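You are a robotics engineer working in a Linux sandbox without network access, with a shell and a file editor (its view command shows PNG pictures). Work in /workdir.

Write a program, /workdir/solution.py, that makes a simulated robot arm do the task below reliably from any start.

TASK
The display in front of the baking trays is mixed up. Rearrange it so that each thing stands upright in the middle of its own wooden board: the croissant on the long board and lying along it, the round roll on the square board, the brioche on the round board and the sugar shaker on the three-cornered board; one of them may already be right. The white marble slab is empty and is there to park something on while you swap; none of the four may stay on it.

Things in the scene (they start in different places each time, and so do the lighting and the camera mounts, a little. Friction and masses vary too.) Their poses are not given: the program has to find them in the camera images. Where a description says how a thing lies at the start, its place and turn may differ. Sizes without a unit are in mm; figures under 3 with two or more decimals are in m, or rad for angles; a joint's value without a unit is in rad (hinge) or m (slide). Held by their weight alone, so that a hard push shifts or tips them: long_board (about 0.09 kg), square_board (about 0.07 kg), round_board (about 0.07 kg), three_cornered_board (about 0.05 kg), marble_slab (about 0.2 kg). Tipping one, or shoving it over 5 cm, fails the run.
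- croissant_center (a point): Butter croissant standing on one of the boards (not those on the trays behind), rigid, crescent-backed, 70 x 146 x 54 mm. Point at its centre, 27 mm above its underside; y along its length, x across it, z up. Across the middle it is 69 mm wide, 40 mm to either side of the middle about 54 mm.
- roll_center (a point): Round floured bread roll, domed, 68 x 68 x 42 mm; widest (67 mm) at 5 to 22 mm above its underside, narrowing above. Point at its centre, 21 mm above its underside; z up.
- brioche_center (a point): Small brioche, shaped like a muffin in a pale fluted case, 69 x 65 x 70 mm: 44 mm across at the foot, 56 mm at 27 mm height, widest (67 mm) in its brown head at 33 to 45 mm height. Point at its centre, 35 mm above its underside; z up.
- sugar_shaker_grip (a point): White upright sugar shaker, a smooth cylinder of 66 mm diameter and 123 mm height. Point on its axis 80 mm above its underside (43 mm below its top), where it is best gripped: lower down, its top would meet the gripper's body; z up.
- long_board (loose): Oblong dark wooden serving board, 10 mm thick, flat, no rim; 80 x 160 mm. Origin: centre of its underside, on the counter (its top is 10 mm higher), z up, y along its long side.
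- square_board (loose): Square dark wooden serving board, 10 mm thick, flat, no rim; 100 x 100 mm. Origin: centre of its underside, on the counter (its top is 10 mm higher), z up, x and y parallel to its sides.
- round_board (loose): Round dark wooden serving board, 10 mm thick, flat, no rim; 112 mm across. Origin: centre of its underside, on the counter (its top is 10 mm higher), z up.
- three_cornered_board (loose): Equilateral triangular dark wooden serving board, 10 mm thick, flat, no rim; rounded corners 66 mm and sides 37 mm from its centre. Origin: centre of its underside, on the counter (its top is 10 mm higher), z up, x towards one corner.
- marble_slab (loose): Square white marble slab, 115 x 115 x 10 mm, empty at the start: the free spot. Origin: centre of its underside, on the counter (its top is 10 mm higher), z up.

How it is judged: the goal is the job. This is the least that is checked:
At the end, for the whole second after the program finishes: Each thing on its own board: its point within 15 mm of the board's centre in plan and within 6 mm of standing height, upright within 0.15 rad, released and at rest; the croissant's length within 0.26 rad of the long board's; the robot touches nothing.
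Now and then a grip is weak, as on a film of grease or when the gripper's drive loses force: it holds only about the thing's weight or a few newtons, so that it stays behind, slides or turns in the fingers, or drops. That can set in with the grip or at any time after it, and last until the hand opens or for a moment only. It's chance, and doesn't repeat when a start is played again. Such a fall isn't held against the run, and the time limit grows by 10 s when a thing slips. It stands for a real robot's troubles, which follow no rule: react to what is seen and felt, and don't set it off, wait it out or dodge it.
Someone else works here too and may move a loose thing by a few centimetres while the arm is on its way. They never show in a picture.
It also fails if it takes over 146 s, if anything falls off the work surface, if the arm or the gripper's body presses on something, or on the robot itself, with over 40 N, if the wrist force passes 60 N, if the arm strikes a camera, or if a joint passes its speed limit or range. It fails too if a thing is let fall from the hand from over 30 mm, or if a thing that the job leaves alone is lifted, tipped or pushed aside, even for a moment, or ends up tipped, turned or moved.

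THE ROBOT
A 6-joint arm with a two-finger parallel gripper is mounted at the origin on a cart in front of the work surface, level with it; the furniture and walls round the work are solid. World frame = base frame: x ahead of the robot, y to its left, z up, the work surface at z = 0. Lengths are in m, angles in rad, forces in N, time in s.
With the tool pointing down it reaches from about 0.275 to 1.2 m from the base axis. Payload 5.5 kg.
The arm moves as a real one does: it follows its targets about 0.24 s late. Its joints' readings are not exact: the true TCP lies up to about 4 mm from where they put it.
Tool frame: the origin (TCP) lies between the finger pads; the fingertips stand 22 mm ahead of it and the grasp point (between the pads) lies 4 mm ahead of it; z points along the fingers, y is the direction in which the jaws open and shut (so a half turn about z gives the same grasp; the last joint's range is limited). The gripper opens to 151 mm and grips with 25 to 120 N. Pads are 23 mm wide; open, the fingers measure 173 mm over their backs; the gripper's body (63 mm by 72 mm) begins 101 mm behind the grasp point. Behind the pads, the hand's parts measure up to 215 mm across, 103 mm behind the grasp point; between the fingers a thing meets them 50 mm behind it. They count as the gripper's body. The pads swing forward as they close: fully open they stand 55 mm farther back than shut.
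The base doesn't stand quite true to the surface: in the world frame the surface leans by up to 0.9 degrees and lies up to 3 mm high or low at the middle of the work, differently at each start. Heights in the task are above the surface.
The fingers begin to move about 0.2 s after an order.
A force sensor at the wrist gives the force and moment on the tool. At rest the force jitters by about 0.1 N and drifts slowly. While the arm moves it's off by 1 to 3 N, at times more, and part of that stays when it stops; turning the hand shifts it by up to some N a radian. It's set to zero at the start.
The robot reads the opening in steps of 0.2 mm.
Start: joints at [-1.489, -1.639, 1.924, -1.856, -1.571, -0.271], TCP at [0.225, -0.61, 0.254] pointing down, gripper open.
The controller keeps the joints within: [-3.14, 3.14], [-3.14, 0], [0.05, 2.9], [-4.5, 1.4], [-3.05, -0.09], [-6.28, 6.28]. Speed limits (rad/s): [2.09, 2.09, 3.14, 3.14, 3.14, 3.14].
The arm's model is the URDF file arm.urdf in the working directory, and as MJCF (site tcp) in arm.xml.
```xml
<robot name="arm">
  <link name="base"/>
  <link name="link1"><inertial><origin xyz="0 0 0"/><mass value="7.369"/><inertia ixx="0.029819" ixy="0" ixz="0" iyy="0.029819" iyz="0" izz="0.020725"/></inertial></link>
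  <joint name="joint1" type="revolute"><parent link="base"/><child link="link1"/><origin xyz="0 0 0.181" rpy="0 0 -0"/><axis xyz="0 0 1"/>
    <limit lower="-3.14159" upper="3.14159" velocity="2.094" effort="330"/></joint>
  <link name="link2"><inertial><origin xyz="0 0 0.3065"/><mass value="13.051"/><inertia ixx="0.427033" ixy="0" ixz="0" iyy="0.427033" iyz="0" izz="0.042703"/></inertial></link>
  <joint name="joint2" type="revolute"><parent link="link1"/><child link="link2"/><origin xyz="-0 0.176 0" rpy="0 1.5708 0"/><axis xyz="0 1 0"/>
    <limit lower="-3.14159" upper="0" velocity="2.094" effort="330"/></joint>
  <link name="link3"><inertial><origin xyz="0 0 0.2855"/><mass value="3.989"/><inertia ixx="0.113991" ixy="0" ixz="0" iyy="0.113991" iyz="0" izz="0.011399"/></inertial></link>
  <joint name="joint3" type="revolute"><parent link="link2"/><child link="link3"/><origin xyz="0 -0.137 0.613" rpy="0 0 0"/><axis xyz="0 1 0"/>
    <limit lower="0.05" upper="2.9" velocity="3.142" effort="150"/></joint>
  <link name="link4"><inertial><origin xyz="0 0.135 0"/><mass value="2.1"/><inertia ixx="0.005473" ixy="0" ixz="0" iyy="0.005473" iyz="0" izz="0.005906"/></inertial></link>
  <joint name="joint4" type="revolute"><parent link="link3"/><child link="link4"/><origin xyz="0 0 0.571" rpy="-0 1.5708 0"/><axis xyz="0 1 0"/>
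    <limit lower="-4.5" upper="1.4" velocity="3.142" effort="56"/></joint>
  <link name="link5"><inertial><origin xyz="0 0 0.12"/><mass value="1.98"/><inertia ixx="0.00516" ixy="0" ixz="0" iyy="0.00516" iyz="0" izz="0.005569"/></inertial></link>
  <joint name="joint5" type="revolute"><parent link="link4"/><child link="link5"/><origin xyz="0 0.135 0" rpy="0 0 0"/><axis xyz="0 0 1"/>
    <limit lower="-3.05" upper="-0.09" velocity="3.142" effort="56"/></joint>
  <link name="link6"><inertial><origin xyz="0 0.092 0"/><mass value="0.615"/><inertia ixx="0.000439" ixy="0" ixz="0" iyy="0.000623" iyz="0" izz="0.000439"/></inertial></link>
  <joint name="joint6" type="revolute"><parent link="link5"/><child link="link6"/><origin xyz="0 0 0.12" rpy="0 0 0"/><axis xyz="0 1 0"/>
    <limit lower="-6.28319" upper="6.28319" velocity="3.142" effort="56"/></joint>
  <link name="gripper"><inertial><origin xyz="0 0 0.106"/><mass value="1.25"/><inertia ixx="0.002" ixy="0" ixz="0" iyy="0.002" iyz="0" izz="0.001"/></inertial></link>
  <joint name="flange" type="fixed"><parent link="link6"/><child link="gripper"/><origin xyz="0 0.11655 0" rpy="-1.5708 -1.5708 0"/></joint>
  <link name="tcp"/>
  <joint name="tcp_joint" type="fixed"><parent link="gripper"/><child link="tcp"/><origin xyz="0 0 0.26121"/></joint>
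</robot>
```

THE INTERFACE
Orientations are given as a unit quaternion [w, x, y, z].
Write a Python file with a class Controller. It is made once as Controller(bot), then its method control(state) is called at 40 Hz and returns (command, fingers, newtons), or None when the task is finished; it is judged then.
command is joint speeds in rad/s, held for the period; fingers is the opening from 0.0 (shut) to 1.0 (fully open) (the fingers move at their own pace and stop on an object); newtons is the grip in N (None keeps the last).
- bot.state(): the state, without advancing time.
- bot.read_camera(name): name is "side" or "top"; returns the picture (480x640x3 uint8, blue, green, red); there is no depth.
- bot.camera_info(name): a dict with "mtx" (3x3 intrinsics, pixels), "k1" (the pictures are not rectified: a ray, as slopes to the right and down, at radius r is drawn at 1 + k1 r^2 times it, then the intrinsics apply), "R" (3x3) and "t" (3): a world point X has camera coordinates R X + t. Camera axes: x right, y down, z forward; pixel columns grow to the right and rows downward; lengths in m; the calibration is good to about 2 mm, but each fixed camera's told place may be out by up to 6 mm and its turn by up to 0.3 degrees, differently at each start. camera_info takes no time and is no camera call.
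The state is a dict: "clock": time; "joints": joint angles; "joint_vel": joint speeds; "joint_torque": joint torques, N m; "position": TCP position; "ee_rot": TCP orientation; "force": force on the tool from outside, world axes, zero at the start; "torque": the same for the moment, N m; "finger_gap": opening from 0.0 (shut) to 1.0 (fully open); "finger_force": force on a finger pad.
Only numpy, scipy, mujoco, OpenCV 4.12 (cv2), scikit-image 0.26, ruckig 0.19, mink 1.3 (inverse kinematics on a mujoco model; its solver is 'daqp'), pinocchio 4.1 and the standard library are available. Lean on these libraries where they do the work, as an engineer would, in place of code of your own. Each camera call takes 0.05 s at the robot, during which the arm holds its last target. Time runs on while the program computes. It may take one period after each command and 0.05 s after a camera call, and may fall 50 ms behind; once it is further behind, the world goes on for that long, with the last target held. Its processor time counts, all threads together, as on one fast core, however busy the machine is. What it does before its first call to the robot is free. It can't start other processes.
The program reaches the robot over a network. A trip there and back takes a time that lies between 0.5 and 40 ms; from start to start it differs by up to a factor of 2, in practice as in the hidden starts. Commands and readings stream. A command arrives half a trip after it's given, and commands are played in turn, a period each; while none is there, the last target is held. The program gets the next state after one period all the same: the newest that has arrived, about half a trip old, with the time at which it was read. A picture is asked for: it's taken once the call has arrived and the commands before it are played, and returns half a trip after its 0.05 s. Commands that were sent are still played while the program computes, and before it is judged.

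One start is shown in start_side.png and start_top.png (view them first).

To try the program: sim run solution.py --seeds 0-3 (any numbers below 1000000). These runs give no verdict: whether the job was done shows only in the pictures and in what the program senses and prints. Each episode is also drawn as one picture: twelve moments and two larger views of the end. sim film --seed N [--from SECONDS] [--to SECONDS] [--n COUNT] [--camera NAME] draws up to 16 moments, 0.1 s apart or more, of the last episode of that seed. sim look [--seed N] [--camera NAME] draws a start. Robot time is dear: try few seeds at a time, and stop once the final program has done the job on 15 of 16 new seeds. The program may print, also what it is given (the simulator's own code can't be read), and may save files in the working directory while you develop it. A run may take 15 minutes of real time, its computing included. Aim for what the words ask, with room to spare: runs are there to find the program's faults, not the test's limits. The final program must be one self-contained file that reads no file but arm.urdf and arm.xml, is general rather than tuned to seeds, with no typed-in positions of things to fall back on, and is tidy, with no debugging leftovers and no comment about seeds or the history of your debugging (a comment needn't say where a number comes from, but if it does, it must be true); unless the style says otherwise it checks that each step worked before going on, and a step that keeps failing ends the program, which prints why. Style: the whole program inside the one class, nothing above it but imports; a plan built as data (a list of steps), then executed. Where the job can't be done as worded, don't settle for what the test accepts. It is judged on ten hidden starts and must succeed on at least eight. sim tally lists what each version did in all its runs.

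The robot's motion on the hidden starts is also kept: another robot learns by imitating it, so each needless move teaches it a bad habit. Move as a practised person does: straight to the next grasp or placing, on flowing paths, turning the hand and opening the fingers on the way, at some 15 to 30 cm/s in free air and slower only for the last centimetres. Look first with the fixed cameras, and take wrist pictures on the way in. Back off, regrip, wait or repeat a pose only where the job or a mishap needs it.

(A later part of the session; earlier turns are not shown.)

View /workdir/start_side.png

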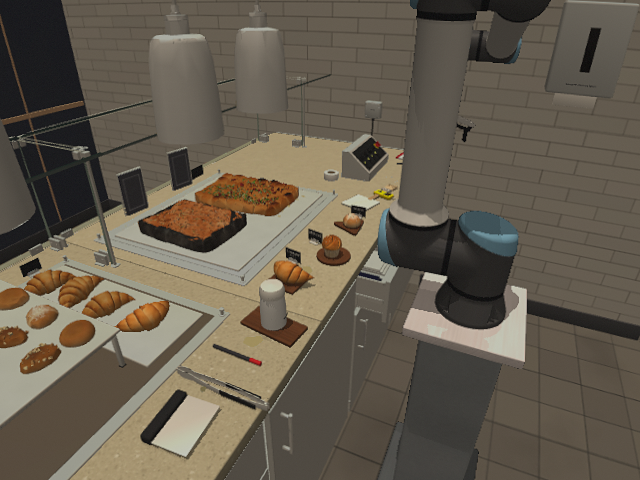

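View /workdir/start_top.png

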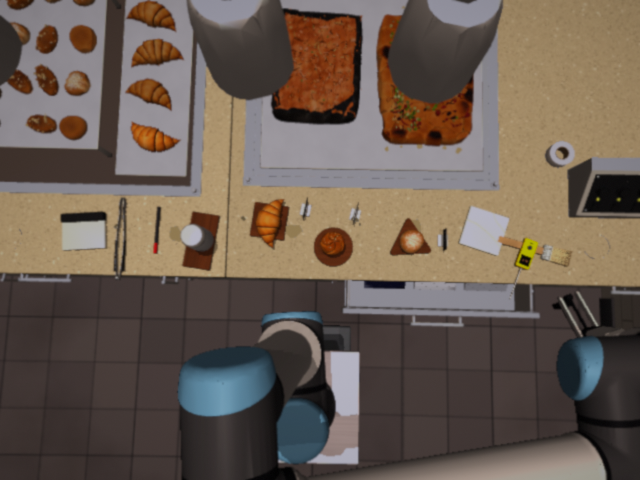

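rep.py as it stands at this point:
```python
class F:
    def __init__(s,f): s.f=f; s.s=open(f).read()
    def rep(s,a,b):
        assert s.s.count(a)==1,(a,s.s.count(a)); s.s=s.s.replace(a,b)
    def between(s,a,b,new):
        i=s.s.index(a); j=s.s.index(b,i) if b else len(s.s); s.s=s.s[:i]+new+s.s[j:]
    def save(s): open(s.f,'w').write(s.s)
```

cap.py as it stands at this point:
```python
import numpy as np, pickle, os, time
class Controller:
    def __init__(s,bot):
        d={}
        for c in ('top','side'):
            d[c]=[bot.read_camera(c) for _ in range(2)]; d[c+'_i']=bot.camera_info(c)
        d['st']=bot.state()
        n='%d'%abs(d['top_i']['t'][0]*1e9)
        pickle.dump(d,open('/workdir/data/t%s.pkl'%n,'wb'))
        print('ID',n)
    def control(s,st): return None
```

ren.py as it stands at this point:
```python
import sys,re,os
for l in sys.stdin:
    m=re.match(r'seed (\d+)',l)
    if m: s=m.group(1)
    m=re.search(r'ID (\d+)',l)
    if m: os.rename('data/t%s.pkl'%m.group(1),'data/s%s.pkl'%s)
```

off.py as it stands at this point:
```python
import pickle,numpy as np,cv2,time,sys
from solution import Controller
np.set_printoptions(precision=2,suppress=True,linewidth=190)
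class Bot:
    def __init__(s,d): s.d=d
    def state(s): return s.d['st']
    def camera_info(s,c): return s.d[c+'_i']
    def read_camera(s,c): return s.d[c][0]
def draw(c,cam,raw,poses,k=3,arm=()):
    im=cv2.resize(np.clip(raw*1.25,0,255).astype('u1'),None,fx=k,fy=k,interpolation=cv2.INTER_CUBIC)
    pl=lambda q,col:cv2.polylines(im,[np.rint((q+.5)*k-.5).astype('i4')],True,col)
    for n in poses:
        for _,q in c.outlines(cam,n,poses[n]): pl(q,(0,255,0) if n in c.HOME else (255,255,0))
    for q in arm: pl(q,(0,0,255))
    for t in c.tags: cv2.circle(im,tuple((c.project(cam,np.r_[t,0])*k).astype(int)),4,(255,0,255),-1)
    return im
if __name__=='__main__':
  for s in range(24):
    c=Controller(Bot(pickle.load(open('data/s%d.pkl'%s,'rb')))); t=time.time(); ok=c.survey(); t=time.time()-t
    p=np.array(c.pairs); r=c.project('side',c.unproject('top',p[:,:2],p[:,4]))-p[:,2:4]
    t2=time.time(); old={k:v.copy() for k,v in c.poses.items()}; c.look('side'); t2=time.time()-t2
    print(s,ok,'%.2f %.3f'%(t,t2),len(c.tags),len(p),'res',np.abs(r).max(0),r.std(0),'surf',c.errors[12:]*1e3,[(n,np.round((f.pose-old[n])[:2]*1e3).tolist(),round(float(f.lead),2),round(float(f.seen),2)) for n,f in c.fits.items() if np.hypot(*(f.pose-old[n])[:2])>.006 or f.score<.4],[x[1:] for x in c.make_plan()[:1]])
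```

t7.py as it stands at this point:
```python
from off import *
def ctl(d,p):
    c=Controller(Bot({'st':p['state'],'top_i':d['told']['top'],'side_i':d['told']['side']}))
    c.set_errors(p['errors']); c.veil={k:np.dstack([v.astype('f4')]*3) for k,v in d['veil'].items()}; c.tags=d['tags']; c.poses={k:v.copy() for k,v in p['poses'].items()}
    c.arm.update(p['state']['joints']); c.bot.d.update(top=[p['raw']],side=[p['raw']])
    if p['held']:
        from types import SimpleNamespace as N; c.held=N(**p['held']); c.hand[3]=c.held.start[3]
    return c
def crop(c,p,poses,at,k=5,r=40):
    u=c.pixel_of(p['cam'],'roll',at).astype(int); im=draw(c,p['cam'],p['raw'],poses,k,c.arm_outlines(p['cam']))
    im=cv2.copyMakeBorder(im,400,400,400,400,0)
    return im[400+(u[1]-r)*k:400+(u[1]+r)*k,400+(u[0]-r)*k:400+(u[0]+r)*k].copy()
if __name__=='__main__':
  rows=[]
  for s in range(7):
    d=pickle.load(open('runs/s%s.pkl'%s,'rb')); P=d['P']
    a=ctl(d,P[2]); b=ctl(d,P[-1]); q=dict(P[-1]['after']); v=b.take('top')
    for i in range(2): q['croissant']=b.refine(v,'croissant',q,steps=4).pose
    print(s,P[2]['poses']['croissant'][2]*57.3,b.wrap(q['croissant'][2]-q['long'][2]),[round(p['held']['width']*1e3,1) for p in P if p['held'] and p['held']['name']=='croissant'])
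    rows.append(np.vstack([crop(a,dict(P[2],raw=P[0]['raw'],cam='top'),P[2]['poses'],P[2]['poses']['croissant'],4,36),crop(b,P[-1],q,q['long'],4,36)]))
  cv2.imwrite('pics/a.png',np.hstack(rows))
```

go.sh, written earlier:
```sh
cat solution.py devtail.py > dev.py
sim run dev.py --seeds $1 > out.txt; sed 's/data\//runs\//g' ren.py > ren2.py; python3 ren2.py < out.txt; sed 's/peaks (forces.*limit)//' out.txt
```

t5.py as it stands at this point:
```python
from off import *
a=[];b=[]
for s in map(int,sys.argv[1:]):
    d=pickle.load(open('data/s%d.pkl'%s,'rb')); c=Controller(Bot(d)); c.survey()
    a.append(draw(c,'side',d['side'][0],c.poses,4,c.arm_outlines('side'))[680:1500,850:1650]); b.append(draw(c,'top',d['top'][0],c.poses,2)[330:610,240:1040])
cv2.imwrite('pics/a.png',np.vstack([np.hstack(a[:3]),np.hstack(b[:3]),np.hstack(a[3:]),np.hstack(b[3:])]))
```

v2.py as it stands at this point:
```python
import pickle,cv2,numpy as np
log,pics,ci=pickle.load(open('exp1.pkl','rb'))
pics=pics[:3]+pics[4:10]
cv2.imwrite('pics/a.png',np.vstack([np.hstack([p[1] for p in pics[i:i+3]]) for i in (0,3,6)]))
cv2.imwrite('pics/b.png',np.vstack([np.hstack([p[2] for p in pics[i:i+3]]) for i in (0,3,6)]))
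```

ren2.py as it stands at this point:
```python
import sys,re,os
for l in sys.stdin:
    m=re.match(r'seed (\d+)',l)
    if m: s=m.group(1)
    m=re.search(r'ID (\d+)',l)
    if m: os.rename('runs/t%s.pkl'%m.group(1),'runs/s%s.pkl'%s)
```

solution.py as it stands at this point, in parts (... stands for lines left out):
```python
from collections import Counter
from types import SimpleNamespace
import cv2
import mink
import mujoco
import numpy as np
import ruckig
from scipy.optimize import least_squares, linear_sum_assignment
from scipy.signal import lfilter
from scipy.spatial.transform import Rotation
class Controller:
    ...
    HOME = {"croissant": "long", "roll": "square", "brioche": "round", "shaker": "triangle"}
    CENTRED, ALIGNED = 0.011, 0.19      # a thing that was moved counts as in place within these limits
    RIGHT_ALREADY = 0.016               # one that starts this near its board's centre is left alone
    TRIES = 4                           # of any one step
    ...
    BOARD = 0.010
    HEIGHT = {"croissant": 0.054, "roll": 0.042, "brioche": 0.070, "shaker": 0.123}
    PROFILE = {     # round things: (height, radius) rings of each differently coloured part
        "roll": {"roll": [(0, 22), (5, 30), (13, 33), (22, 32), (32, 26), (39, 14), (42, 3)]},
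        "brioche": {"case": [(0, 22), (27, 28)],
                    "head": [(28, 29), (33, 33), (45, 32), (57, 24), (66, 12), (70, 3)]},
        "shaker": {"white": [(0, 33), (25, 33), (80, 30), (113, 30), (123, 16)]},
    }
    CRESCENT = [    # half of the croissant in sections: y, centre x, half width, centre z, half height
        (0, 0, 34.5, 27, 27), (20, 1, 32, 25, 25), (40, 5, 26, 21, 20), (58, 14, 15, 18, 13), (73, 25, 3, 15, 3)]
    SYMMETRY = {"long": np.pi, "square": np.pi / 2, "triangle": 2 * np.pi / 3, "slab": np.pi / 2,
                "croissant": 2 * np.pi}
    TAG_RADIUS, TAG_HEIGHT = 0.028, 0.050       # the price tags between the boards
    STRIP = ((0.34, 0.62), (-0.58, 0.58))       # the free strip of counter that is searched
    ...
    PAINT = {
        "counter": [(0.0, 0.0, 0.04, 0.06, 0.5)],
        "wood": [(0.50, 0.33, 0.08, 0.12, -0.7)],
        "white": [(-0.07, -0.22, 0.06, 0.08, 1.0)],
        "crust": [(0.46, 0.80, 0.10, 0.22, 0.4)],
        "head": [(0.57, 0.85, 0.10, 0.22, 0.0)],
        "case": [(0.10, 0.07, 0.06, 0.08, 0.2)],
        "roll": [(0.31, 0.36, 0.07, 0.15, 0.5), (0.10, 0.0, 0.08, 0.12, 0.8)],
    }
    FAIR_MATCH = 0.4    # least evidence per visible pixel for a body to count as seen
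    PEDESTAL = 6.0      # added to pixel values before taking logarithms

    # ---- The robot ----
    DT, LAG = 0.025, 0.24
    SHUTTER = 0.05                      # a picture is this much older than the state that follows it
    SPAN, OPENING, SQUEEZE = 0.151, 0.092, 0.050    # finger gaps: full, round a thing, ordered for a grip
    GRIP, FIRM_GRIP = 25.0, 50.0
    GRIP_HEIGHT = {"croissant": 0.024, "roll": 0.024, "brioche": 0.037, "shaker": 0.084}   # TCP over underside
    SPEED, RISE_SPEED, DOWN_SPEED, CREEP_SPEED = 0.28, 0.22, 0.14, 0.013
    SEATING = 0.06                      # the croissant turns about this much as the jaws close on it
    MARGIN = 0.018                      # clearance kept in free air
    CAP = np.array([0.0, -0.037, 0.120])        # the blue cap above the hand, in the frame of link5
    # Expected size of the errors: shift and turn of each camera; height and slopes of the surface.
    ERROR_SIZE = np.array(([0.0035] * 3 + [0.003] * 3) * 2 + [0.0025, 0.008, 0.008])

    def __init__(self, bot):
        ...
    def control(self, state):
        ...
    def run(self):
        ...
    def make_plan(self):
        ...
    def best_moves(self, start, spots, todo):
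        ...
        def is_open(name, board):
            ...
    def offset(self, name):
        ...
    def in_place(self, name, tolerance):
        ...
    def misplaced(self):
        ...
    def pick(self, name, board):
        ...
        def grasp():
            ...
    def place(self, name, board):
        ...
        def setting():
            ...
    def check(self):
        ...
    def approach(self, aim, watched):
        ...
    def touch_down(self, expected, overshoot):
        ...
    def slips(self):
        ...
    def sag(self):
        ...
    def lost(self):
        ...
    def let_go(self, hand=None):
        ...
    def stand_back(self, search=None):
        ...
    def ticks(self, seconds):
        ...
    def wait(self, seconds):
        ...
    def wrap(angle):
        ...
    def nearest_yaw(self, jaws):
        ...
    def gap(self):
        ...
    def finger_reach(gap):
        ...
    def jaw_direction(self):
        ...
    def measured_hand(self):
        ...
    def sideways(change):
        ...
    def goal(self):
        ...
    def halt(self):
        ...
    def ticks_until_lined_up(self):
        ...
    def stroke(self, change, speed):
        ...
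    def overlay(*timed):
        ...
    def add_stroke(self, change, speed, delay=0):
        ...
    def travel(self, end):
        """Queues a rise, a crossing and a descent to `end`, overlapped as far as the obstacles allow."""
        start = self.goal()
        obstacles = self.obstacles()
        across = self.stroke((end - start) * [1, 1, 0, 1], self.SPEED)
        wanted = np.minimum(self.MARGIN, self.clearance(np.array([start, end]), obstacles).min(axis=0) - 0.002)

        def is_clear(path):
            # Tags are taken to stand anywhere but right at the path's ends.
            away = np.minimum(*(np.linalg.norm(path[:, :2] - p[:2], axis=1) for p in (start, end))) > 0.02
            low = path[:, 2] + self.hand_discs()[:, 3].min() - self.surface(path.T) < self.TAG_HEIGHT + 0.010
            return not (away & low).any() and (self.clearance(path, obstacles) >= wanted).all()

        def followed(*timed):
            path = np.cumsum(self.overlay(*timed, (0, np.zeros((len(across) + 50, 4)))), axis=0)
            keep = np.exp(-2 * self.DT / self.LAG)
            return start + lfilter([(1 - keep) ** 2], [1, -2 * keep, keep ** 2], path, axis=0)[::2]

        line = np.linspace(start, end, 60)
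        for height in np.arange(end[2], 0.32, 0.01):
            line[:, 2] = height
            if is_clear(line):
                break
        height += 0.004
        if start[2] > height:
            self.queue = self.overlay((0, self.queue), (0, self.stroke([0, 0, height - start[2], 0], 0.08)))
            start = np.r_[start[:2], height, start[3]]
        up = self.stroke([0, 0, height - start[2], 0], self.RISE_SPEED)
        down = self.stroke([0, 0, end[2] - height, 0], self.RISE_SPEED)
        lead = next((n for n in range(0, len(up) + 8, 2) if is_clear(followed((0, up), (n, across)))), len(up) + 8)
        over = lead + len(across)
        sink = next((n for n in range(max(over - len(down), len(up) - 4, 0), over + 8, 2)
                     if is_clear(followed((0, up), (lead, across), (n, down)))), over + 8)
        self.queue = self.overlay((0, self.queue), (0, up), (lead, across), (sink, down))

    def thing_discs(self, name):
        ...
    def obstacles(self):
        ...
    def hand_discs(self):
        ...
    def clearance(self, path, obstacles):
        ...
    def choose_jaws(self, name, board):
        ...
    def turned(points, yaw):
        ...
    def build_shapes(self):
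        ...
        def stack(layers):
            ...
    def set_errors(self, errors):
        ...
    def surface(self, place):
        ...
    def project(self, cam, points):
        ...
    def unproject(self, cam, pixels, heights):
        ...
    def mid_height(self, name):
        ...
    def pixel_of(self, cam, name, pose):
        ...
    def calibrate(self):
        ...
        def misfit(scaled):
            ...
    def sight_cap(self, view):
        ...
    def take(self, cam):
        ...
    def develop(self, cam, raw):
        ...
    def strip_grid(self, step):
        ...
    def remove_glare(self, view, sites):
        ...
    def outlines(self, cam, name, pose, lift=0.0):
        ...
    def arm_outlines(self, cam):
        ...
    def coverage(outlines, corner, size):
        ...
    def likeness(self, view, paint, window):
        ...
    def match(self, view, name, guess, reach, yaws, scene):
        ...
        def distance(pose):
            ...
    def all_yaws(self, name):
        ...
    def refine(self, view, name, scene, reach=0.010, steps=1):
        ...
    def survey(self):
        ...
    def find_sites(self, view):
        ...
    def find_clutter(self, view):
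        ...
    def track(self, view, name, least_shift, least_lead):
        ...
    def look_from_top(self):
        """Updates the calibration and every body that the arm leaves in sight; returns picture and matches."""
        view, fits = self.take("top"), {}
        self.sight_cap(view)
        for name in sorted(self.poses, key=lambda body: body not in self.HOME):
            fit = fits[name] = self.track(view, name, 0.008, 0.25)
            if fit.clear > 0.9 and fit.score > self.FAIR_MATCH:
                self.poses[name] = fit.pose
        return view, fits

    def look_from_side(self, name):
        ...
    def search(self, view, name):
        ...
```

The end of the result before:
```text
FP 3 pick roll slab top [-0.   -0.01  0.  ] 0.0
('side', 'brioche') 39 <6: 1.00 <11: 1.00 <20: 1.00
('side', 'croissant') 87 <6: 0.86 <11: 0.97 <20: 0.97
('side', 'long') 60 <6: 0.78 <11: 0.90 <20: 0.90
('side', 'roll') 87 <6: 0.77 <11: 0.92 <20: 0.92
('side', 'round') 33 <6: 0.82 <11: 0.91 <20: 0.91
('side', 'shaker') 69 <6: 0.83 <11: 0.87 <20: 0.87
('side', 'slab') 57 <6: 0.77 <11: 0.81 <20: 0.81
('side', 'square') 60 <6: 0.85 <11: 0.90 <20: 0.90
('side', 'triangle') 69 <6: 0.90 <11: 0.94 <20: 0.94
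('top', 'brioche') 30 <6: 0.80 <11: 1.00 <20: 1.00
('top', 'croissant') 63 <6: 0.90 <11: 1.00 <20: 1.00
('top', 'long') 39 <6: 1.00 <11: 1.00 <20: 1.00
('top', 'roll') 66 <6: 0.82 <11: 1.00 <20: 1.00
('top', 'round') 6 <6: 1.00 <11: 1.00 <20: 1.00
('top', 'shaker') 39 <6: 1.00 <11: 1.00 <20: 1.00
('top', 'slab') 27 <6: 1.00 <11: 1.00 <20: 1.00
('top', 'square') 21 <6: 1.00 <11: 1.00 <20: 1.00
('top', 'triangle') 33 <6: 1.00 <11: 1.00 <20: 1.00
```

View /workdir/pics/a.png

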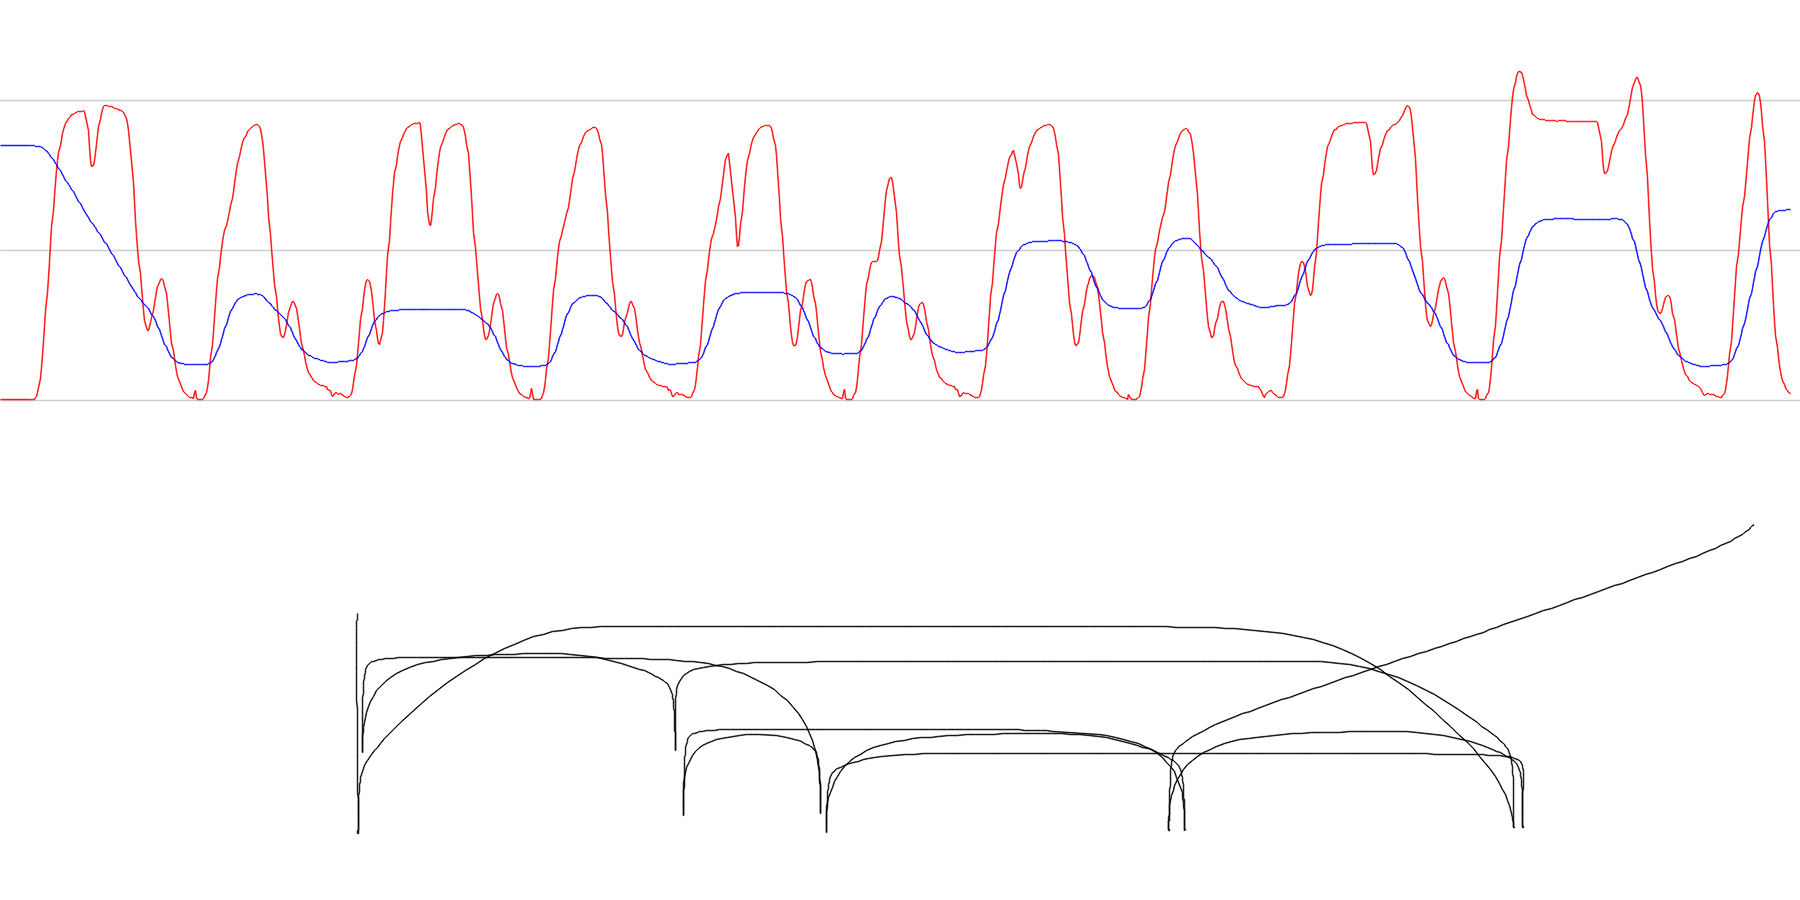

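```bash
cd /workdir; python3 - <<'E'
from rep import F
f=F('solution.py')
f.rep("0.28, 0.22, 0.14, 0.013","0.27, 0.19, 0.14, 0.013")
f.rep("        height += 0.004\n","        height += 0.004 if self.held else 0.016     # room to round the corners; a load is kept low\n")
f.rep('''        self.sight_cap(view)
''','''        if not self.caps or not len(self.queue):
            self.sight_cap(view)
''')
f.save()
E
awk 'length>120{print FILENAME": "FNR}' solution.py; sed -n 1,125p solution.py; sed -n 330,480p solution.py; bash go.sh 200-205 | grep -v drawn
```

```text
from collections import Counter
from types import SimpleNamespace

import cv2
import mink
import mujoco
import numpy as np
import ruckig
from scipy.optimize import least_squares, linear_sum_assignment
from scipy.signal import lfilter
from scipy.spatial.transform import Rotation


class Controller:
    """Puts each of four things on its own board, parking one on the slab to make room.

    Bodies are found by matching their projected outlines to the colours in the two fixed
    cameras, and are followed in later pictures. A plan (a list of steps) is built from that
    scene and run as a generator that advances by one control period at each yield.

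    A body's pose is (x, y, yaw); the hand's is (x, y, z, direction of the jaws).
    """

    # ---- The job ----
    HOME = {"croissant": "long", "roll": "square", "brioche": "round", "shaker": "triangle"}
    CENTRED, ALIGNED = 0.011, 0.19      # a thing that was moved counts as in place within these limits
    RIGHT_ALREADY = 0.016               # one that starts this near its board's centre is left alone
    TRIES = 4                           # of any one step

    # ---- Shapes; the outline tables are in mm ----
    BOARD = 0.010
    HEIGHT = {"croissant": 0.054, "roll": 0.042, "brioche": 0.070, "shaker": 0.123}
    PROFILE = {     # round things: (height, radius) rings of each differently coloured part
        "roll": {"roll": [(0, 22), (5, 30), (13, 33), (22, 32), (32, 26), (39, 14), (42, 3)]},
        "brioche": {"case": [(0, 22), (27, 28)],
                    "head": [(28, 29), (33, 33), (45, 32), (57, 24), (66, 12), (70, 3)]},
        "shaker": {"white": [(0, 33), (25, 33), (80, 30), (113, 30), (123, 16)]},
    }
    CRESCENT = [    # half of the croissant in sections: y, centre x, half width, centre z, half height
        (0, 0, 34.5, 27, 27), (20, 1, 32, 25, 25), (40, 5, 26, 21, 20), (58, 14, 15, 18, 13), (73, 25, 3, 15, 3)]
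    SYMMETRY = {"long": np.pi, "square": np.pi / 2, "triangle": 2 * np.pi / 3, "slab": np.pi / 2,
                "croissant": 2 * np.pi}
    TAG_RADIUS, TAG_HEIGHT = 0.028, 0.050       # the price tags between the boards
    STRIP = ((0.34, 0.62), (-0.58, 0.58))       # the free strip of counter that is searched

    # ---- Colours relative to the counter: log R/G, log G/B, their spreads, highest log G ----
    PAINT = {
        "counter": [(0.0, 0.0, 0.04, 0.06, 0.5)],
        "wood": [(0.50, 0.33, 0.08, 0.12, -0.7)],
        "white": [(-0.07, -0.22, 0.06, 0.08, 1.0)],
        "crust": [(0.46, 0.80, 0.10, 0.22, 0.4)],
        "head": [(0.57, 0.85, 0.10, 0.22, 0.0)],
        "case": [(0.10, 0.07, 0.06, 0.08, 0.2)],
        "roll": [(0.31, 0.36, 0.07, 0.15, 0.5), (0.10, 0.0, 0.08, 0.12, 0.8)],
    }
    FAIR_MATCH = 0.4    # least evidence per visible pixel for a body to count as seen
    PEDESTAL = 6.0      # added to pixel values before taking logarithms

    # ---- The robot ----
    DT, LAG = 0.025, 0.24
    SHUTTER = 0.05                      # a picture is this much older than the state that follows it
    SPAN, OPENING, SQUEEZE = 0.151, 0.092, 0.050    # finger gaps: full, round a thing, ordered for a grip
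    GRIP, FIRM_GRIP = 25.0, 50.0
    GRIP_HEIGHT = {"croissant": 0.024, "roll": 0.024, "brioche": 0.037, "shaker": 0.084}   # TCP over underside
    SPEED, RISE_SPEED, DOWN_SPEED, CREEP_SPEED = 0.27, 0.19, 0.14, 0.013
    SEATING = 0.06                      # the croissant turns about this much as the jaws close on it
    MARGIN = 0.018                      # clearance kept in free air
    CAP = np.array([0.0, -0.037, 0.120])        # the blue cap above the hand, in the frame of link5
    # Expected size of the errors: shift and turn of each camera; height and slopes of the surface.
    ERROR_SIZE = np.array(([0.0035] * 3 + [0.003] * 3) * 2 + [0.0025, 0.008, 0.008])

    def __init__(self, bot):
        cv2.setNumThreads(1)
        self.shapes = self.build_shapes()
        model = mujoco.MjModel.from_xml_path("arm.xml")
        self.target, self.arm = mink.Configuration(model), mink.Configuration(model)
        self.task = mink.FrameTask("tcp", "site", position_cost=1.0, orientation_cost=1.0)
        self.limits = [mink.ConfigurationLimit(model),
                       mink.VelocityLimit(model, {f"joint{i}": 1.8 for i in range(1, 7)})]

        self.bot = bot
        self.state = bot.state()
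        self.target.update(self.state["joints"])
        self.start_yaw = self.jaw_direction()
        self.hand = np.r_[self.state["position"], self.start_yaw]   # the pose the arm is told to take
        self.queue = np.zeros((0, 4))                               # its changes in the coming periods
        self.opening = self.SPAN
        self.held = None

        self.told = {cam: bot.camera_info(cam) for cam in ("top", "side")}
        self.set_errors(np.zeros(len(self.ERROR_SIZE)))
        self.pairs, self.caps, self.touches = [], [], []    # observations that calibrate those errors
        self.veil = {cam: 0.0 for cam in self.told}
        self.poses, self.tags = {}, []
        self.white_clutter = None   # where the top camera sees white things that are none of the bodies
        self.left_alone = {}        # things that start out right, with their offsets from their boards
        self.fallen = set()         # things that may lie on the bare counter, lower than on a board
        self.job = self.run()

    def control(self, state):
        self.state = state
        if next(self.job, "finished") == "finished":
            return None
        if len(self.queue):
            self.hand, self.queue = self.hand + self.queue[0], self.queue[1:]
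        turn = mink.SO3.from_rpy_radians(np.pi, 0.0, self.hand[3] + np.pi / 2)
        self.task.set_target(mink.SE3.from_rotation_and_translation(turn, self.hand[:3]))
        speeds = mink.solve_ik(self.target, [self.task], self.DT, "daqp", damping=1e-9, limits=self.limits)
        self.target.integrate_inplace(speeds, self.DT)
        return speeds, self.opening / self.SPAN, self.FIRM_GRIP if self.held and self.held.slid else self.GRIP

    # ------------------------------------------------------------------ the plan

    def run(self):
        """Surveys the scene, then executes the plan; after a failed step it plans again."""
        if not self.survey():
            print("Stopped: could not make out the four things, their boards and the slab.")
            return
        self.left_alone = {name: self.offset(name) for name in self.HOME
                           if self.in_place(name, self.RIGHT_ALREADY)}
        actions = {"pick": self.pick, "place": self.place, "check": self.check}
        failures = Counter()
        plan = self.make_plan()
        while plan:
            step = plan.pop(0)
    def let_go(self, hand=None):
        """Opens the fingers; a held thing is taken to be left where it is with the hand at `hand`."""
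        if self.held:
            self.poses[self.held.name] = np.r_[hand[:2], hand[3] + self.held.turn]
        self.opening, self.held = self.OPENING, None
        for _ in range(self.ticks(1.2)):
            if self.gap() > self.OPENING - 0.015:
                break
            yield

    def stand_back(self, search=None):
        """Draws the hand out of the top camera's way, looks, and searches for things that have gone."""
        self.travel(np.r_[0.31, self.hand[1], max(self.hand[2], 0.17), self.hand[3]])
        while len(self.queue):
            yield
        yield from self.wait(self.LAG)
        view, fits = self.look_from_top()
        for name in self.HOME:
            if name == search or (fits[name].clear > 0.7 and fits[name].score < self.FAIR_MATCH):
                self.search(view, name)

    # ------------------------------------------------------------------ motion

    def ticks(self, seconds):
        return round(seconds / self.DT)

    def wait(self, seconds):
        for _ in range(self.ticks(seconds)):
            yield

    @staticmethod
    def wrap(angle):
        """The angle modulo a half turn, nearest to zero."""
        return (angle + np.pi / 2) % np.pi - np.pi / 2

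    def nearest_yaw(self, jaws):
        """The hand's yaw for that direction of the jaws, with least turning and no winding up."""
        yaw = self.goal()[3] + self.wrap(jaws - self.goal()[3])
        return yaw - np.pi * np.trunc((yaw - self.start_yaw) / (1.5 * np.pi))

    def gap(self):
        return self.state["finger_gap"] * self.SPAN

    @staticmethod
    def finger_reach(gap):
        """How far the fingertips stand ahead of the TCP; they swing on links about 80 mm long."""
        return 0.022 - 0.080 + np.sqrt(0.080 ** 2 - (gap / 2) ** 2)

    def jaw_direction(self):
        jaws = Rotation.from_quat(self.state["ee_rot"], scalar_first=True).apply([0, 1, 0])
        return np.arctan2(jaws[1], jaws[0])

    def measured_hand(self):
        return np.r_[self.state["position"], self.hand[3] + self.wrap(self.jaw_direction() - self.hand[3])]

    @staticmethod
    def sideways(change):
        """About how far a change of the hand's pose takes the fingers sideways."""
        return np.linalg.norm(change * [1, 1, 0, 0.07], axis=-1)

    def goal(self):
        return self.hand + self.queue.sum(axis=0)

    def halt(self):
        """Drops the queued motion, and stops a descent at once by aiming a little above the hand."""
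        self.queue = np.array([[0, 0, max(self.state["position"][2] + 0.0015 - self.hand[2], 0), 0]])

    def ticks_until_lined_up(self):
        """When the queued sideways motion will be all but over."""
        return int(np.sum(self.sideways(np.cumsum(self.queue[::-1], axis=0)) > 0.003))

    def stroke(self, change, speed):
        """A smooth straight motion from rest to rest, as the change of pose in each period."""
        change = np.asarray(change, float)
        length = max(np.linalg.norm(change[:3]), 0.2 * abs(change[3]))
        if length < 1e-5:
            return np.zeros((0, 4))
        ask, profile = ruckig.InputParameter(1), ruckig.Trajectory(1)
        ask.current_position, ask.target_position = [0.0], [length]
        ask.max_velocity, ask.max_acceleration, ask.max_jerk = [speed], [0.9], [6.0]
        ruckig.Ruckig(1).calculate(ask, profile)
        times = np.linspace(0, profile.duration, int(profile.duration / self.DT) + 2)
        return np.outer(np.diff([profile.at_time(t)[0][0] for t in times]) / length, change)

    @staticmethod
    def overlay(*timed):
        """The sum of (delay, stroke) pairs."""
        total = np.zeros((max(delay + len(stroke) for delay, stroke in timed), 4))
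        for delay, stroke in timed:
            total[delay:delay + len(stroke)] += stroke
        return total

    def add_stroke(self, change, speed, delay=0):
        self.queue = self.overlay((0, self.queue), (delay, self.stroke(change, speed)))

    def travel(self, end):
        """Queues a rise, a crossing and a descent to `end`, overlapped as far as the obstacles allow."""
        start = self.goal()
        obstacles = self.obstacles()
        across = self.stroke((end - start) * [1, 1, 0, 1], self.SPEED)
        wanted = np.minimum(self.MARGIN, self.clearance(np.array([start, end]), obstacles).min(axis=0) - 0.002)

        def is_clear(path):
            # Tags are taken to stand anywhere but right at the path's ends.
            away = np.minimum(*(np.linalg.norm(path[:, :2] - p[:2], axis=1) for p in (start, end))) > 0.02
            low = path[:, 2] + self.hand_discs()[:, 3].min() - self.surface(path.T) < self.TAG_HEIGHT + 0.010
            return not (away & low).any() and (self.clearance(path, obstacles) >= wanted).all()

        def followed(*timed):
            path = np.cumsum(self.overlay(*timed, (0, np.zeros((len(across) + 50, 4)))), axis=0)
            keep = np.exp(-2 * self.DT / self.LAG)
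            return start + lfilter([(1 - keep) ** 2], [1, -2 * keep, keep ** 2], path, axis=0)[::2]

        line = np.linspace(start, end, 60)
        for height in np.arange(end[2], 0.32, 0.01):
            line[:, 2] = height
            if is_clear(line):
                break
        height += 0.004 if self.held else 0.016     # room to round the corners; a load is kept low
        if start[2] > height:
            self.queue = self.overlay((0, self.queue), (0, self.stroke([0, 0, height - start[2], 0], 0.08)))
            start = np.r_[start[:2], height, start[3]]
        up = self.stroke([0, 0, height - start[2], 0], self.RISE_SPEED)
        down = self.stroke([0, 0, end[2] - height, 0], self.RISE_SPEED)
        lead = next((n for n in range(0, len(up) + 8, 2) if is_clear(followed((0, up), (n, across)))), len(up) + 8)
        over = lead + len(across)
        sink = next((n for n in range(max(over - len(down), len(up) - 4, 0), over + 8, 2)
                     if is_clear(followed((0, up), (lead, across), (n, down)))), over + 8)
        self.queue = self.overlay((0, self.queue), (0, up), (lead, across), (sink, down))

    def thing_discs(self, name):
        """Upright cylinders that enclose a thing: x, y, radius, height."""
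        if name == "croissant":
            return np.array([(0, 0, 35, 54), (6, 32, 30, 46), (6, -32, 30, 46),
                             (19, 60, 15, 32), (19, -60, 15, 32)]) / 1000
        return np.array([(0, 0, 0.034, self.HEIGHT[name])])

    def obstacles(self):
        """Upright cylinders round all that stands on the counter: x, y, radius, top."""
        rows = [(*tag, self.TAG_RADIUS, self.surface(tag) + self.TAG_HEIGHT) for tag in self.tags]
        for name in self.HOME.keys() & self.poses.keys():
            pose, discs = self.poses[name], self.thing_discs(name)
            rows += list(np.c_[self.turned(discs[:, :2], pose[2]) + pose[:2], discs[:, 2],
                               discs[:, 3] + self.BOARD + self.surface(pose)])
        return np.array(rows)

    def hand_discs(self):
        """Upright cylinders round the fingers, their knuckles and the load: x (along the jaws), y, radius, bottom."""
        gap = self.held.width if self.held else self.OPENING
        tips = -self.finger_reach(gap)
        rows = [(side * (gap / 2 + out), y, radius, tips + up) for side in (-1, 1) for y in (-0.006, 0.006)
seed 200: ran (39.32 s, 0.57 s of it while the program computed)
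  : {'wrist_N': 19.08, 'joint_speed': 0.37}
  printed:
    Done: each thing stands on its own board.
    ID 66902546 end {'croissant': [-3, 2], 'roll': [0, 2], 'brioche': [1, 0], 'shaker': [0, -2]} yaw -0.08
seed 201: ran (37.86 s, 0.52 s of it while the program computed)
  : {'wrist_N': 15.89, 'joint_speed': 0.32}
  printed:
    29.38 SLIP place croissant long ff 16.5 gap 67.5/67.7 [-0.  0.  0.]
    30.3 s, place croissant long: the grip gave way as the hand rose.
    Done: each thing stands on its own board.
    ID 62887135 end {'croissant': [2, -1], 'roll': [-6, 4], 'brioche': [4, -3], 'shaker': [0, -2]} yaw 0.01
seed 202: ran (41.45 s, 0.51 s of it while the program computed)
  : {'wrist_N': 21.38, 'joint_speed': 0.57}
  printed:
    Done: each thing stands on its own board.
    ID 62589796 end {'croissant': [3, -1], 'roll': [1, 1], 'brioche': [0, -2], 'shaker': [-2, 3]} yaw -0.07
seed 203: ran (34.88 s, 0.52 s of it while the program computed)
  : {'wrist_N': 27.13, 'joint_speed': 0.3}
  printed:
    11.65 SLIP place roll square ff 7.5 gap 62.7/62.9 [-0.001 -0.     0.002]
    12.6 s, place roll square: the grip gave way as the hand rose.
    Done: each thing stands on its own board.
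    ID 43830977 end {'croissant': [1, 2], 'roll': [1, 3], 'brioche': [1, 9], 'shaker': [0, -5]} yaw -0.08
seed 204: ran (35.74 s, 0.6 s of it while the program computed)
  : {'wrist_N': 18.81, 'joint_speed': 0.32}
  printed:
    27.12 SLIP place roll square ff 12.6 gap 61.7/62.5 [-0.001 -0.     0.001]
    28.1 s, place roll square: the grip gave way as the hand rose.
    Done: each thing stands on its own board.
    ID 46343422 end {'croissant': [3, -3], 'roll': [1, 3], 'brioche': [0, -11], 'shaker': [-2, 7]} yaw -0.08
seed 205: ran (34.36 s, 0.59 s of it while the program computed)
  : {'wrist_N': 18.21, 'joint_speed': 0.32}
  printed:
    Done: each thing stands on its own board.
    ID 22589601 end {'croissant': [1, 1], 'roll': [-4, 0], 'brioche': [-1, 8], 'shaker': [-1, 2]} yaw -0.07
6 run
```

```bash
cd /workdir; sed -i 's/# the croissant turns about this much as the jaws close on it/# allowance for the croissant turning as the jaws close on it/' solution.py
sim run cap.py --seeds 24-63 | python3 ren.py
cat > t16.py <<'E'
from off import *
rows=[]
for s in range(64):
    d=pickle.load(open('data/s%d.pkl'%s,'rb')); c=Controller(Bot(d)); ok=c.survey(); v=c.take('top')
    sc={n:c.refine(v,n,c.poses).score for n in c.poses}
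    on={t:min(list(c.HOME.values()),key=lambda b:np.hypot(*(c.poses[t]-c.poses[b])[:2])) for t in c.HOME}
    off={t:np.hypot(*(c.poses[t]-c.poses[on[t]])[:2])*1e3 for t in on}
    p=np.array(c.pairs); r=c.project('side',c.unproject('top',p[:,:2],p[:,4]))-p[:,2:4]
    c.left_alone={n:c.offset(n) for n in c.HOME if c.in_place(n,.016)}
    X=np.array(list(c.poses.values()))
    m=min(sc,key=sc.get); print(s,ok,m,'%.2f'%sc[m],''.join(b[0] for b in on.values()),np.array(list(off.values())).round(),len(c.tags),len(p),'%.1f'%np.abs(r).max(),len(c.make_plan()),X[:,0].min().round(2),X[:,0].max().round(2),X[:,1].min().round(2),X[:,1].max().round(2))
    if s>=24: rows.append(draw(c,'top',d['top'][0],c.poses,1)[175:295,100:540])
cv2.imwrite('pics/a.png',np.vstack([np.hstack(rows[i:i+4]) for i in range(0,40,4)]))
E
python3 t16.py
cat > t17.py <<'E'
from t7 import *
from scipy.spatial.transform import Rotation as Ro
for s in sys.argv[1:]:
    d=pickle.load(open('runs/s%s.pkl'%s,'rb')); T=np.array(d['tags']); T=T[(T[:,0]>.36)&(abs(T[:,1])<.5)]; m=[]
    for st,h,o,ph,cpu,w in d['L']:
        if st['position'][2]<.065:
            j=Ro.from_quat(st['ee_rot'],scalar_first=True).apply([0,1,0])[:2]
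            for sg in(-1,1): m.append((np.linalg.norm(T-st['position'][:2]-sg*j*(st['finger_gap']*.0755+.011),axis=1).min()*1e3,ph))
    print(s,'%.0f %s'%min(m),'cpu max %.0f'%(1e3*max(l[4] for l in d['L'][1:])),end=' | ')
E
python3 t17.py $(seq 3 14) $(seq 200 205)
```

View /workdir/pics/a.png

```text
0 True roll 1.30 strl [4. 5. 8. 3.] 7 7 1.1 9 0.46 0.5 -0.32 0.41
1 True triangle 1.31 srtl [6. 2. 4. 3.] 5 8 0.6 11 0.44 0.52 -0.48 0.42
2 True roll 1.34 srtl [6. 4. 6. 2.] 13 9 0.4 11 0.46 0.51 -0.45 0.41
3 True roll 1.02 srtl [1. 3. 4. 3.] 7 6 0.4 11 0.44 0.52 -0.42 0.4
4 True roll 1.07 srtl [4. 4. 5. 5.] 5 9 0.8 11 0.44 0.52 -0.46 0.31
5 True roll 1.05 strl [4. 7. 6. 4.] 7 8 0.8 9 0.42 0.49 -0.42 0.42
6 True roll 0.90 srtl [4. 8. 3. 1.] 7 8 0.9 11 0.45 0.51 -0.45 0.41
7 True roll 1.00 srtl [3. 5. 3. 3.] 10 9 1.1 11 0.44 0.52 -0.4 0.4
8 True slab 1.03 strl [ 4.  8. 11.  2.] 8 8 1.6 9 0.42 0.5 -0.45 0.41
9 True roll 1.21 strl [8. 4. 6. 7.] 5 8 1.2 9 0.44 0.51 -0.42 0.42
10 True roll 1.18 srtl [6. 3. 5. 6.] 8 7 3.0 11 0.44 0.51 -0.44 0.41
11 True roll 1.22 srtl [1. 5. 3. 4.] 5 7 0.6 11 0.42 0.48 -0.37 0.35
12 True roll 1.05 srtl [8. 5. 3. 8.] 10 7 0.7 11 0.45 0.52 -0.44 0.39
13 True roll 1.19 strl [6. 5. 4. 5.] 7 7 0.6 9 0.43 0.52 -0.37 0.31
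14 True roll 1.30 strl [1. 7. 8. 5.] 8 8 0.6 9 0.43 0.53 -0.45 0.34
15 True roll 0.92 strl [ 4.  6. 10.  4.] 5 8 1.0 9 0.43 0.48 -0.52 0.37
16 True roll 1.08 strl [ 3.  5. 11.  5.] 5 7 1.2 9 0.47 0.52 -0.43 0.3
17 True roll 1.04 srtl [0. 4. 5. 2.] 6 8 0.6 11 0.46 0.52 -0.38 0.44
18 True roll 1.07 srtl [3. 3. 4. 5.] 6 8 0.8 11 0.45 0.53 -0.39 0.42
19 True brioche 1.11 strl [ 4.  9. 10.  3.] 9 5 0.8 9 0.46 0.51 -0.41 0.42
20 True croissant 0.98 strl [2. 8. 7. 4.] 4 7 1.0 9 0.44 0.48 -0.42 0.29
21 True roll 1.18 strl [ 4.  2. 10.  3.] 7 7 0.7 9 0.41 0.51 -0.45 0.3
22 True roll 0.96 srtl [5. 2. 1. 4.] 5 7 1.0 11 0.43 0.5 -0.39 0.33
23 True brioche 1.22 srtl [7. 5. 5. 3.] 10 7 0.5 11 0.44 0.48 -0.4 0.38
24 True roll 0.80 strl [1. 4. 4. 4.] 4 9 0.8 9 0.44 0.51 -0.41 0.41
25 True roll 1.28 strl [3. 3. 2. 4.] 5 8 0.8 9 0.44 0.48 -0.5 0.33
26 True roll 1.00 srtl [5. 3. 5. 4.] 5 9 0.6 11 0.45 0.51 -0.48 0.4
27 True roll 1.11 strl [5. 4. 4. 4.] 9 7 0.5 9 0.46 0.53 -0.3 0.42
28 True roll 1.02 strl [ 3. 11. 10.  4.] 10 8 1.1 9 0.43 0.49 -0.43 0.42
29 True roll 1.22 strl [6. 3. 3. 5.] 6 7 0.7 9 0.43 0.51 -0.41 0.42
30 True brioche 0.96 srtl [7. 6. 3. 2.] 5 8 0.9 11 0.42 0.5 -0.48 0.33
31 True roll 1.10 strl [2. 8. 4. 2.] 4 7 1.1 9 0.44 0.5 -0.41 0.41
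32 True roll 1.29 srtl [5. 8. 5. 4.] 5 7 0.8 11 0.43 0.51 -0.4 0.41
33 True roll 1.07 strl [5. 7. 9. 1.] 5 8 0.8 9 0.43 0.49 -0.5 0.36
34 True slab 1.06 strl [ 2.  3. 12.  2.] 5 8 1.6 9 0.43 0.48 -0.45 0.4
35 False triangle -0.00 slrl [ 6. 19.  5.  4.] 6 6 0.3 1 0.46 0.53 -0.39 0.27
36 True brioche 1.12 strl [ 4.  6. 11.  4.] 5 8 0.4 9 0.45 0.5 -0.49 0.4
37 True roll 1.10 srtl [7. 8. 3. 2.] 4 7 0.5 11 0.42 0.5 -0.3 0.34
38 True roll 0.99 srtl [4. 5. 3. 4.] 7 8 1.2 11 0.44 0.52 -0.43 0.31
39 True roll 1.20 strl [4. 7. 1. 4.] 9 8 0.8 9 0.47 0.5 -0.48 0.37
40 True roll 1.00 strl [2. 5. 3. 5.] 6 7 0.8 9 0.46 0.51 -0.42 0.42
41 True roll 1.38 strl [ 8. 12.  3.  2.] 5 7 3.4 9 0.42 0.5 -0.37 0.38
42 True roll 0.97 srtl [7. 8. 7. 6.] 14 7 0.8 11 0.45 0.52 -0.39 0.42
43 True slab 0.96 srtl [7. 3. 4. 4.] 6 8 0.8 11 0.44 0.52 -0.43 0.4
44 True roll 1.18 srtl [4. 7. 4. 4.] 8 8 1.1 11 0.45 0.52 -0.51 0.33
45 True roll 1.37 strl [6. 1. 3. 5.] 7 6 0.6 9 0.46 0.49 -0.41 0.41
46 True round 0.57 srtl [ 6. 19.  4.  6.] 8 8 1.6 11 0.44 0.51 -0.43 0.42
47 True roll 1.14 srtl [2. 5. 1. 5.] 5 8 0.9 11 0.42 0.51 -0.31 0.37
48 True roll 1.17 strl [ 1.  3. 14.  5.] 13 8 1.1 9 0.46 0.53 -0.42 0.43
49 True roll 1.02 strl [7. 7. 7. 3.] 11 7 1.8 9 0.41 0.51 -0.44 0.4
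50 True roll 1.31 srtl [4. 3. 4. 7.] 5 6 0.3 11 0.43 0.51 -0.41 0.31
51 True roll 1.05 srtl [3. 7. 1. 6.] 5 8 0.6 11 0.43 0.51 -0.42 0.41
52 True roll 1.12 strl [ 4.  3. 10.  2.] 8 7 0.8 9 0.41 0.53 -0.38 0.42
53 True roll 1.24 srtl [6. 5. 5. 7.] 9 7 0.9 11 0.44 0.5 -0.41 0.41
54 True roll 1.07 srtl [5. 6. 2. 7.] 8 8 0.6 11 0.43 0.5 -0.52 0.34
55 True roll 1.04 srtl [7. 6. 1. 1.] 4 8 1.5 11 0.43 0.49 -0.43 0.41
56 True roll 1.27 strl [1. 8. 6. 5.] 9 8 0.8 9 0.43 0.49 -0.38 0.36
57 True triangle 0.98 strl [3. 8. 5. 1.] 3 8 0.3 9 0.44 0.49 -0.51 0.4
58 True roll 0.84 strl [3. 3. 3. 3.] 5 9 0.7 9 0.44 0.48 -0.49 0.33
59 True roll 1.03 strl [7. 9. 8. 7.] 4 8 1.1 9 0.42 0.52 -0.44 0.4
60 True croissant 1.42 srtl [7. 6. 5. 5.] 7 7 0.6 11 0.44 0.49 -0.47 0.34
61 True roll 1.10 srtl [2. 7. 5. 4.] 10 8 0.7 11 0.41 0.49 -0.51 0.43
62 True roll 1.00 strl [6. 4. 8. 4.] 5 9 0.7 9 0.42 0.47 -0.42 0.42
63 True roll 1.09 strl [3. 3. 1. 5.] 5 9 0.6 9 0.47 0.51 -0.51 0.4
3 77 pick roll square cpu max 72 | 4 80 place croissant long cpu max 71 | 5 76 pick croissant long cpu max 63 | 6 75 pick roll slab cpu max 73 | 7 51 pick croissant long cpu max 93 | 8 70 place croissant long cpu max 92 | 9 69 pick croissant long cpu max 98 | 10 31 place croissant long cpu max 101 | 11 38 pick roll square cpu max 57 | 12 64 pick croissant long cpu max 80 | 13 84 pick roll square cpu max 85 | 14 73 pick croissant long cpu max 68 | 200 50 place croissant long cpu max 61 | 201 69 pick croissant long cpu max 60 | 202 43 pick croissant long cpu max 68 | 203 52 place croissant long cpu max 63 | 204 47 pick croissant long cpu max 58 | 205 50 pick roll square cpu max 61 |
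```

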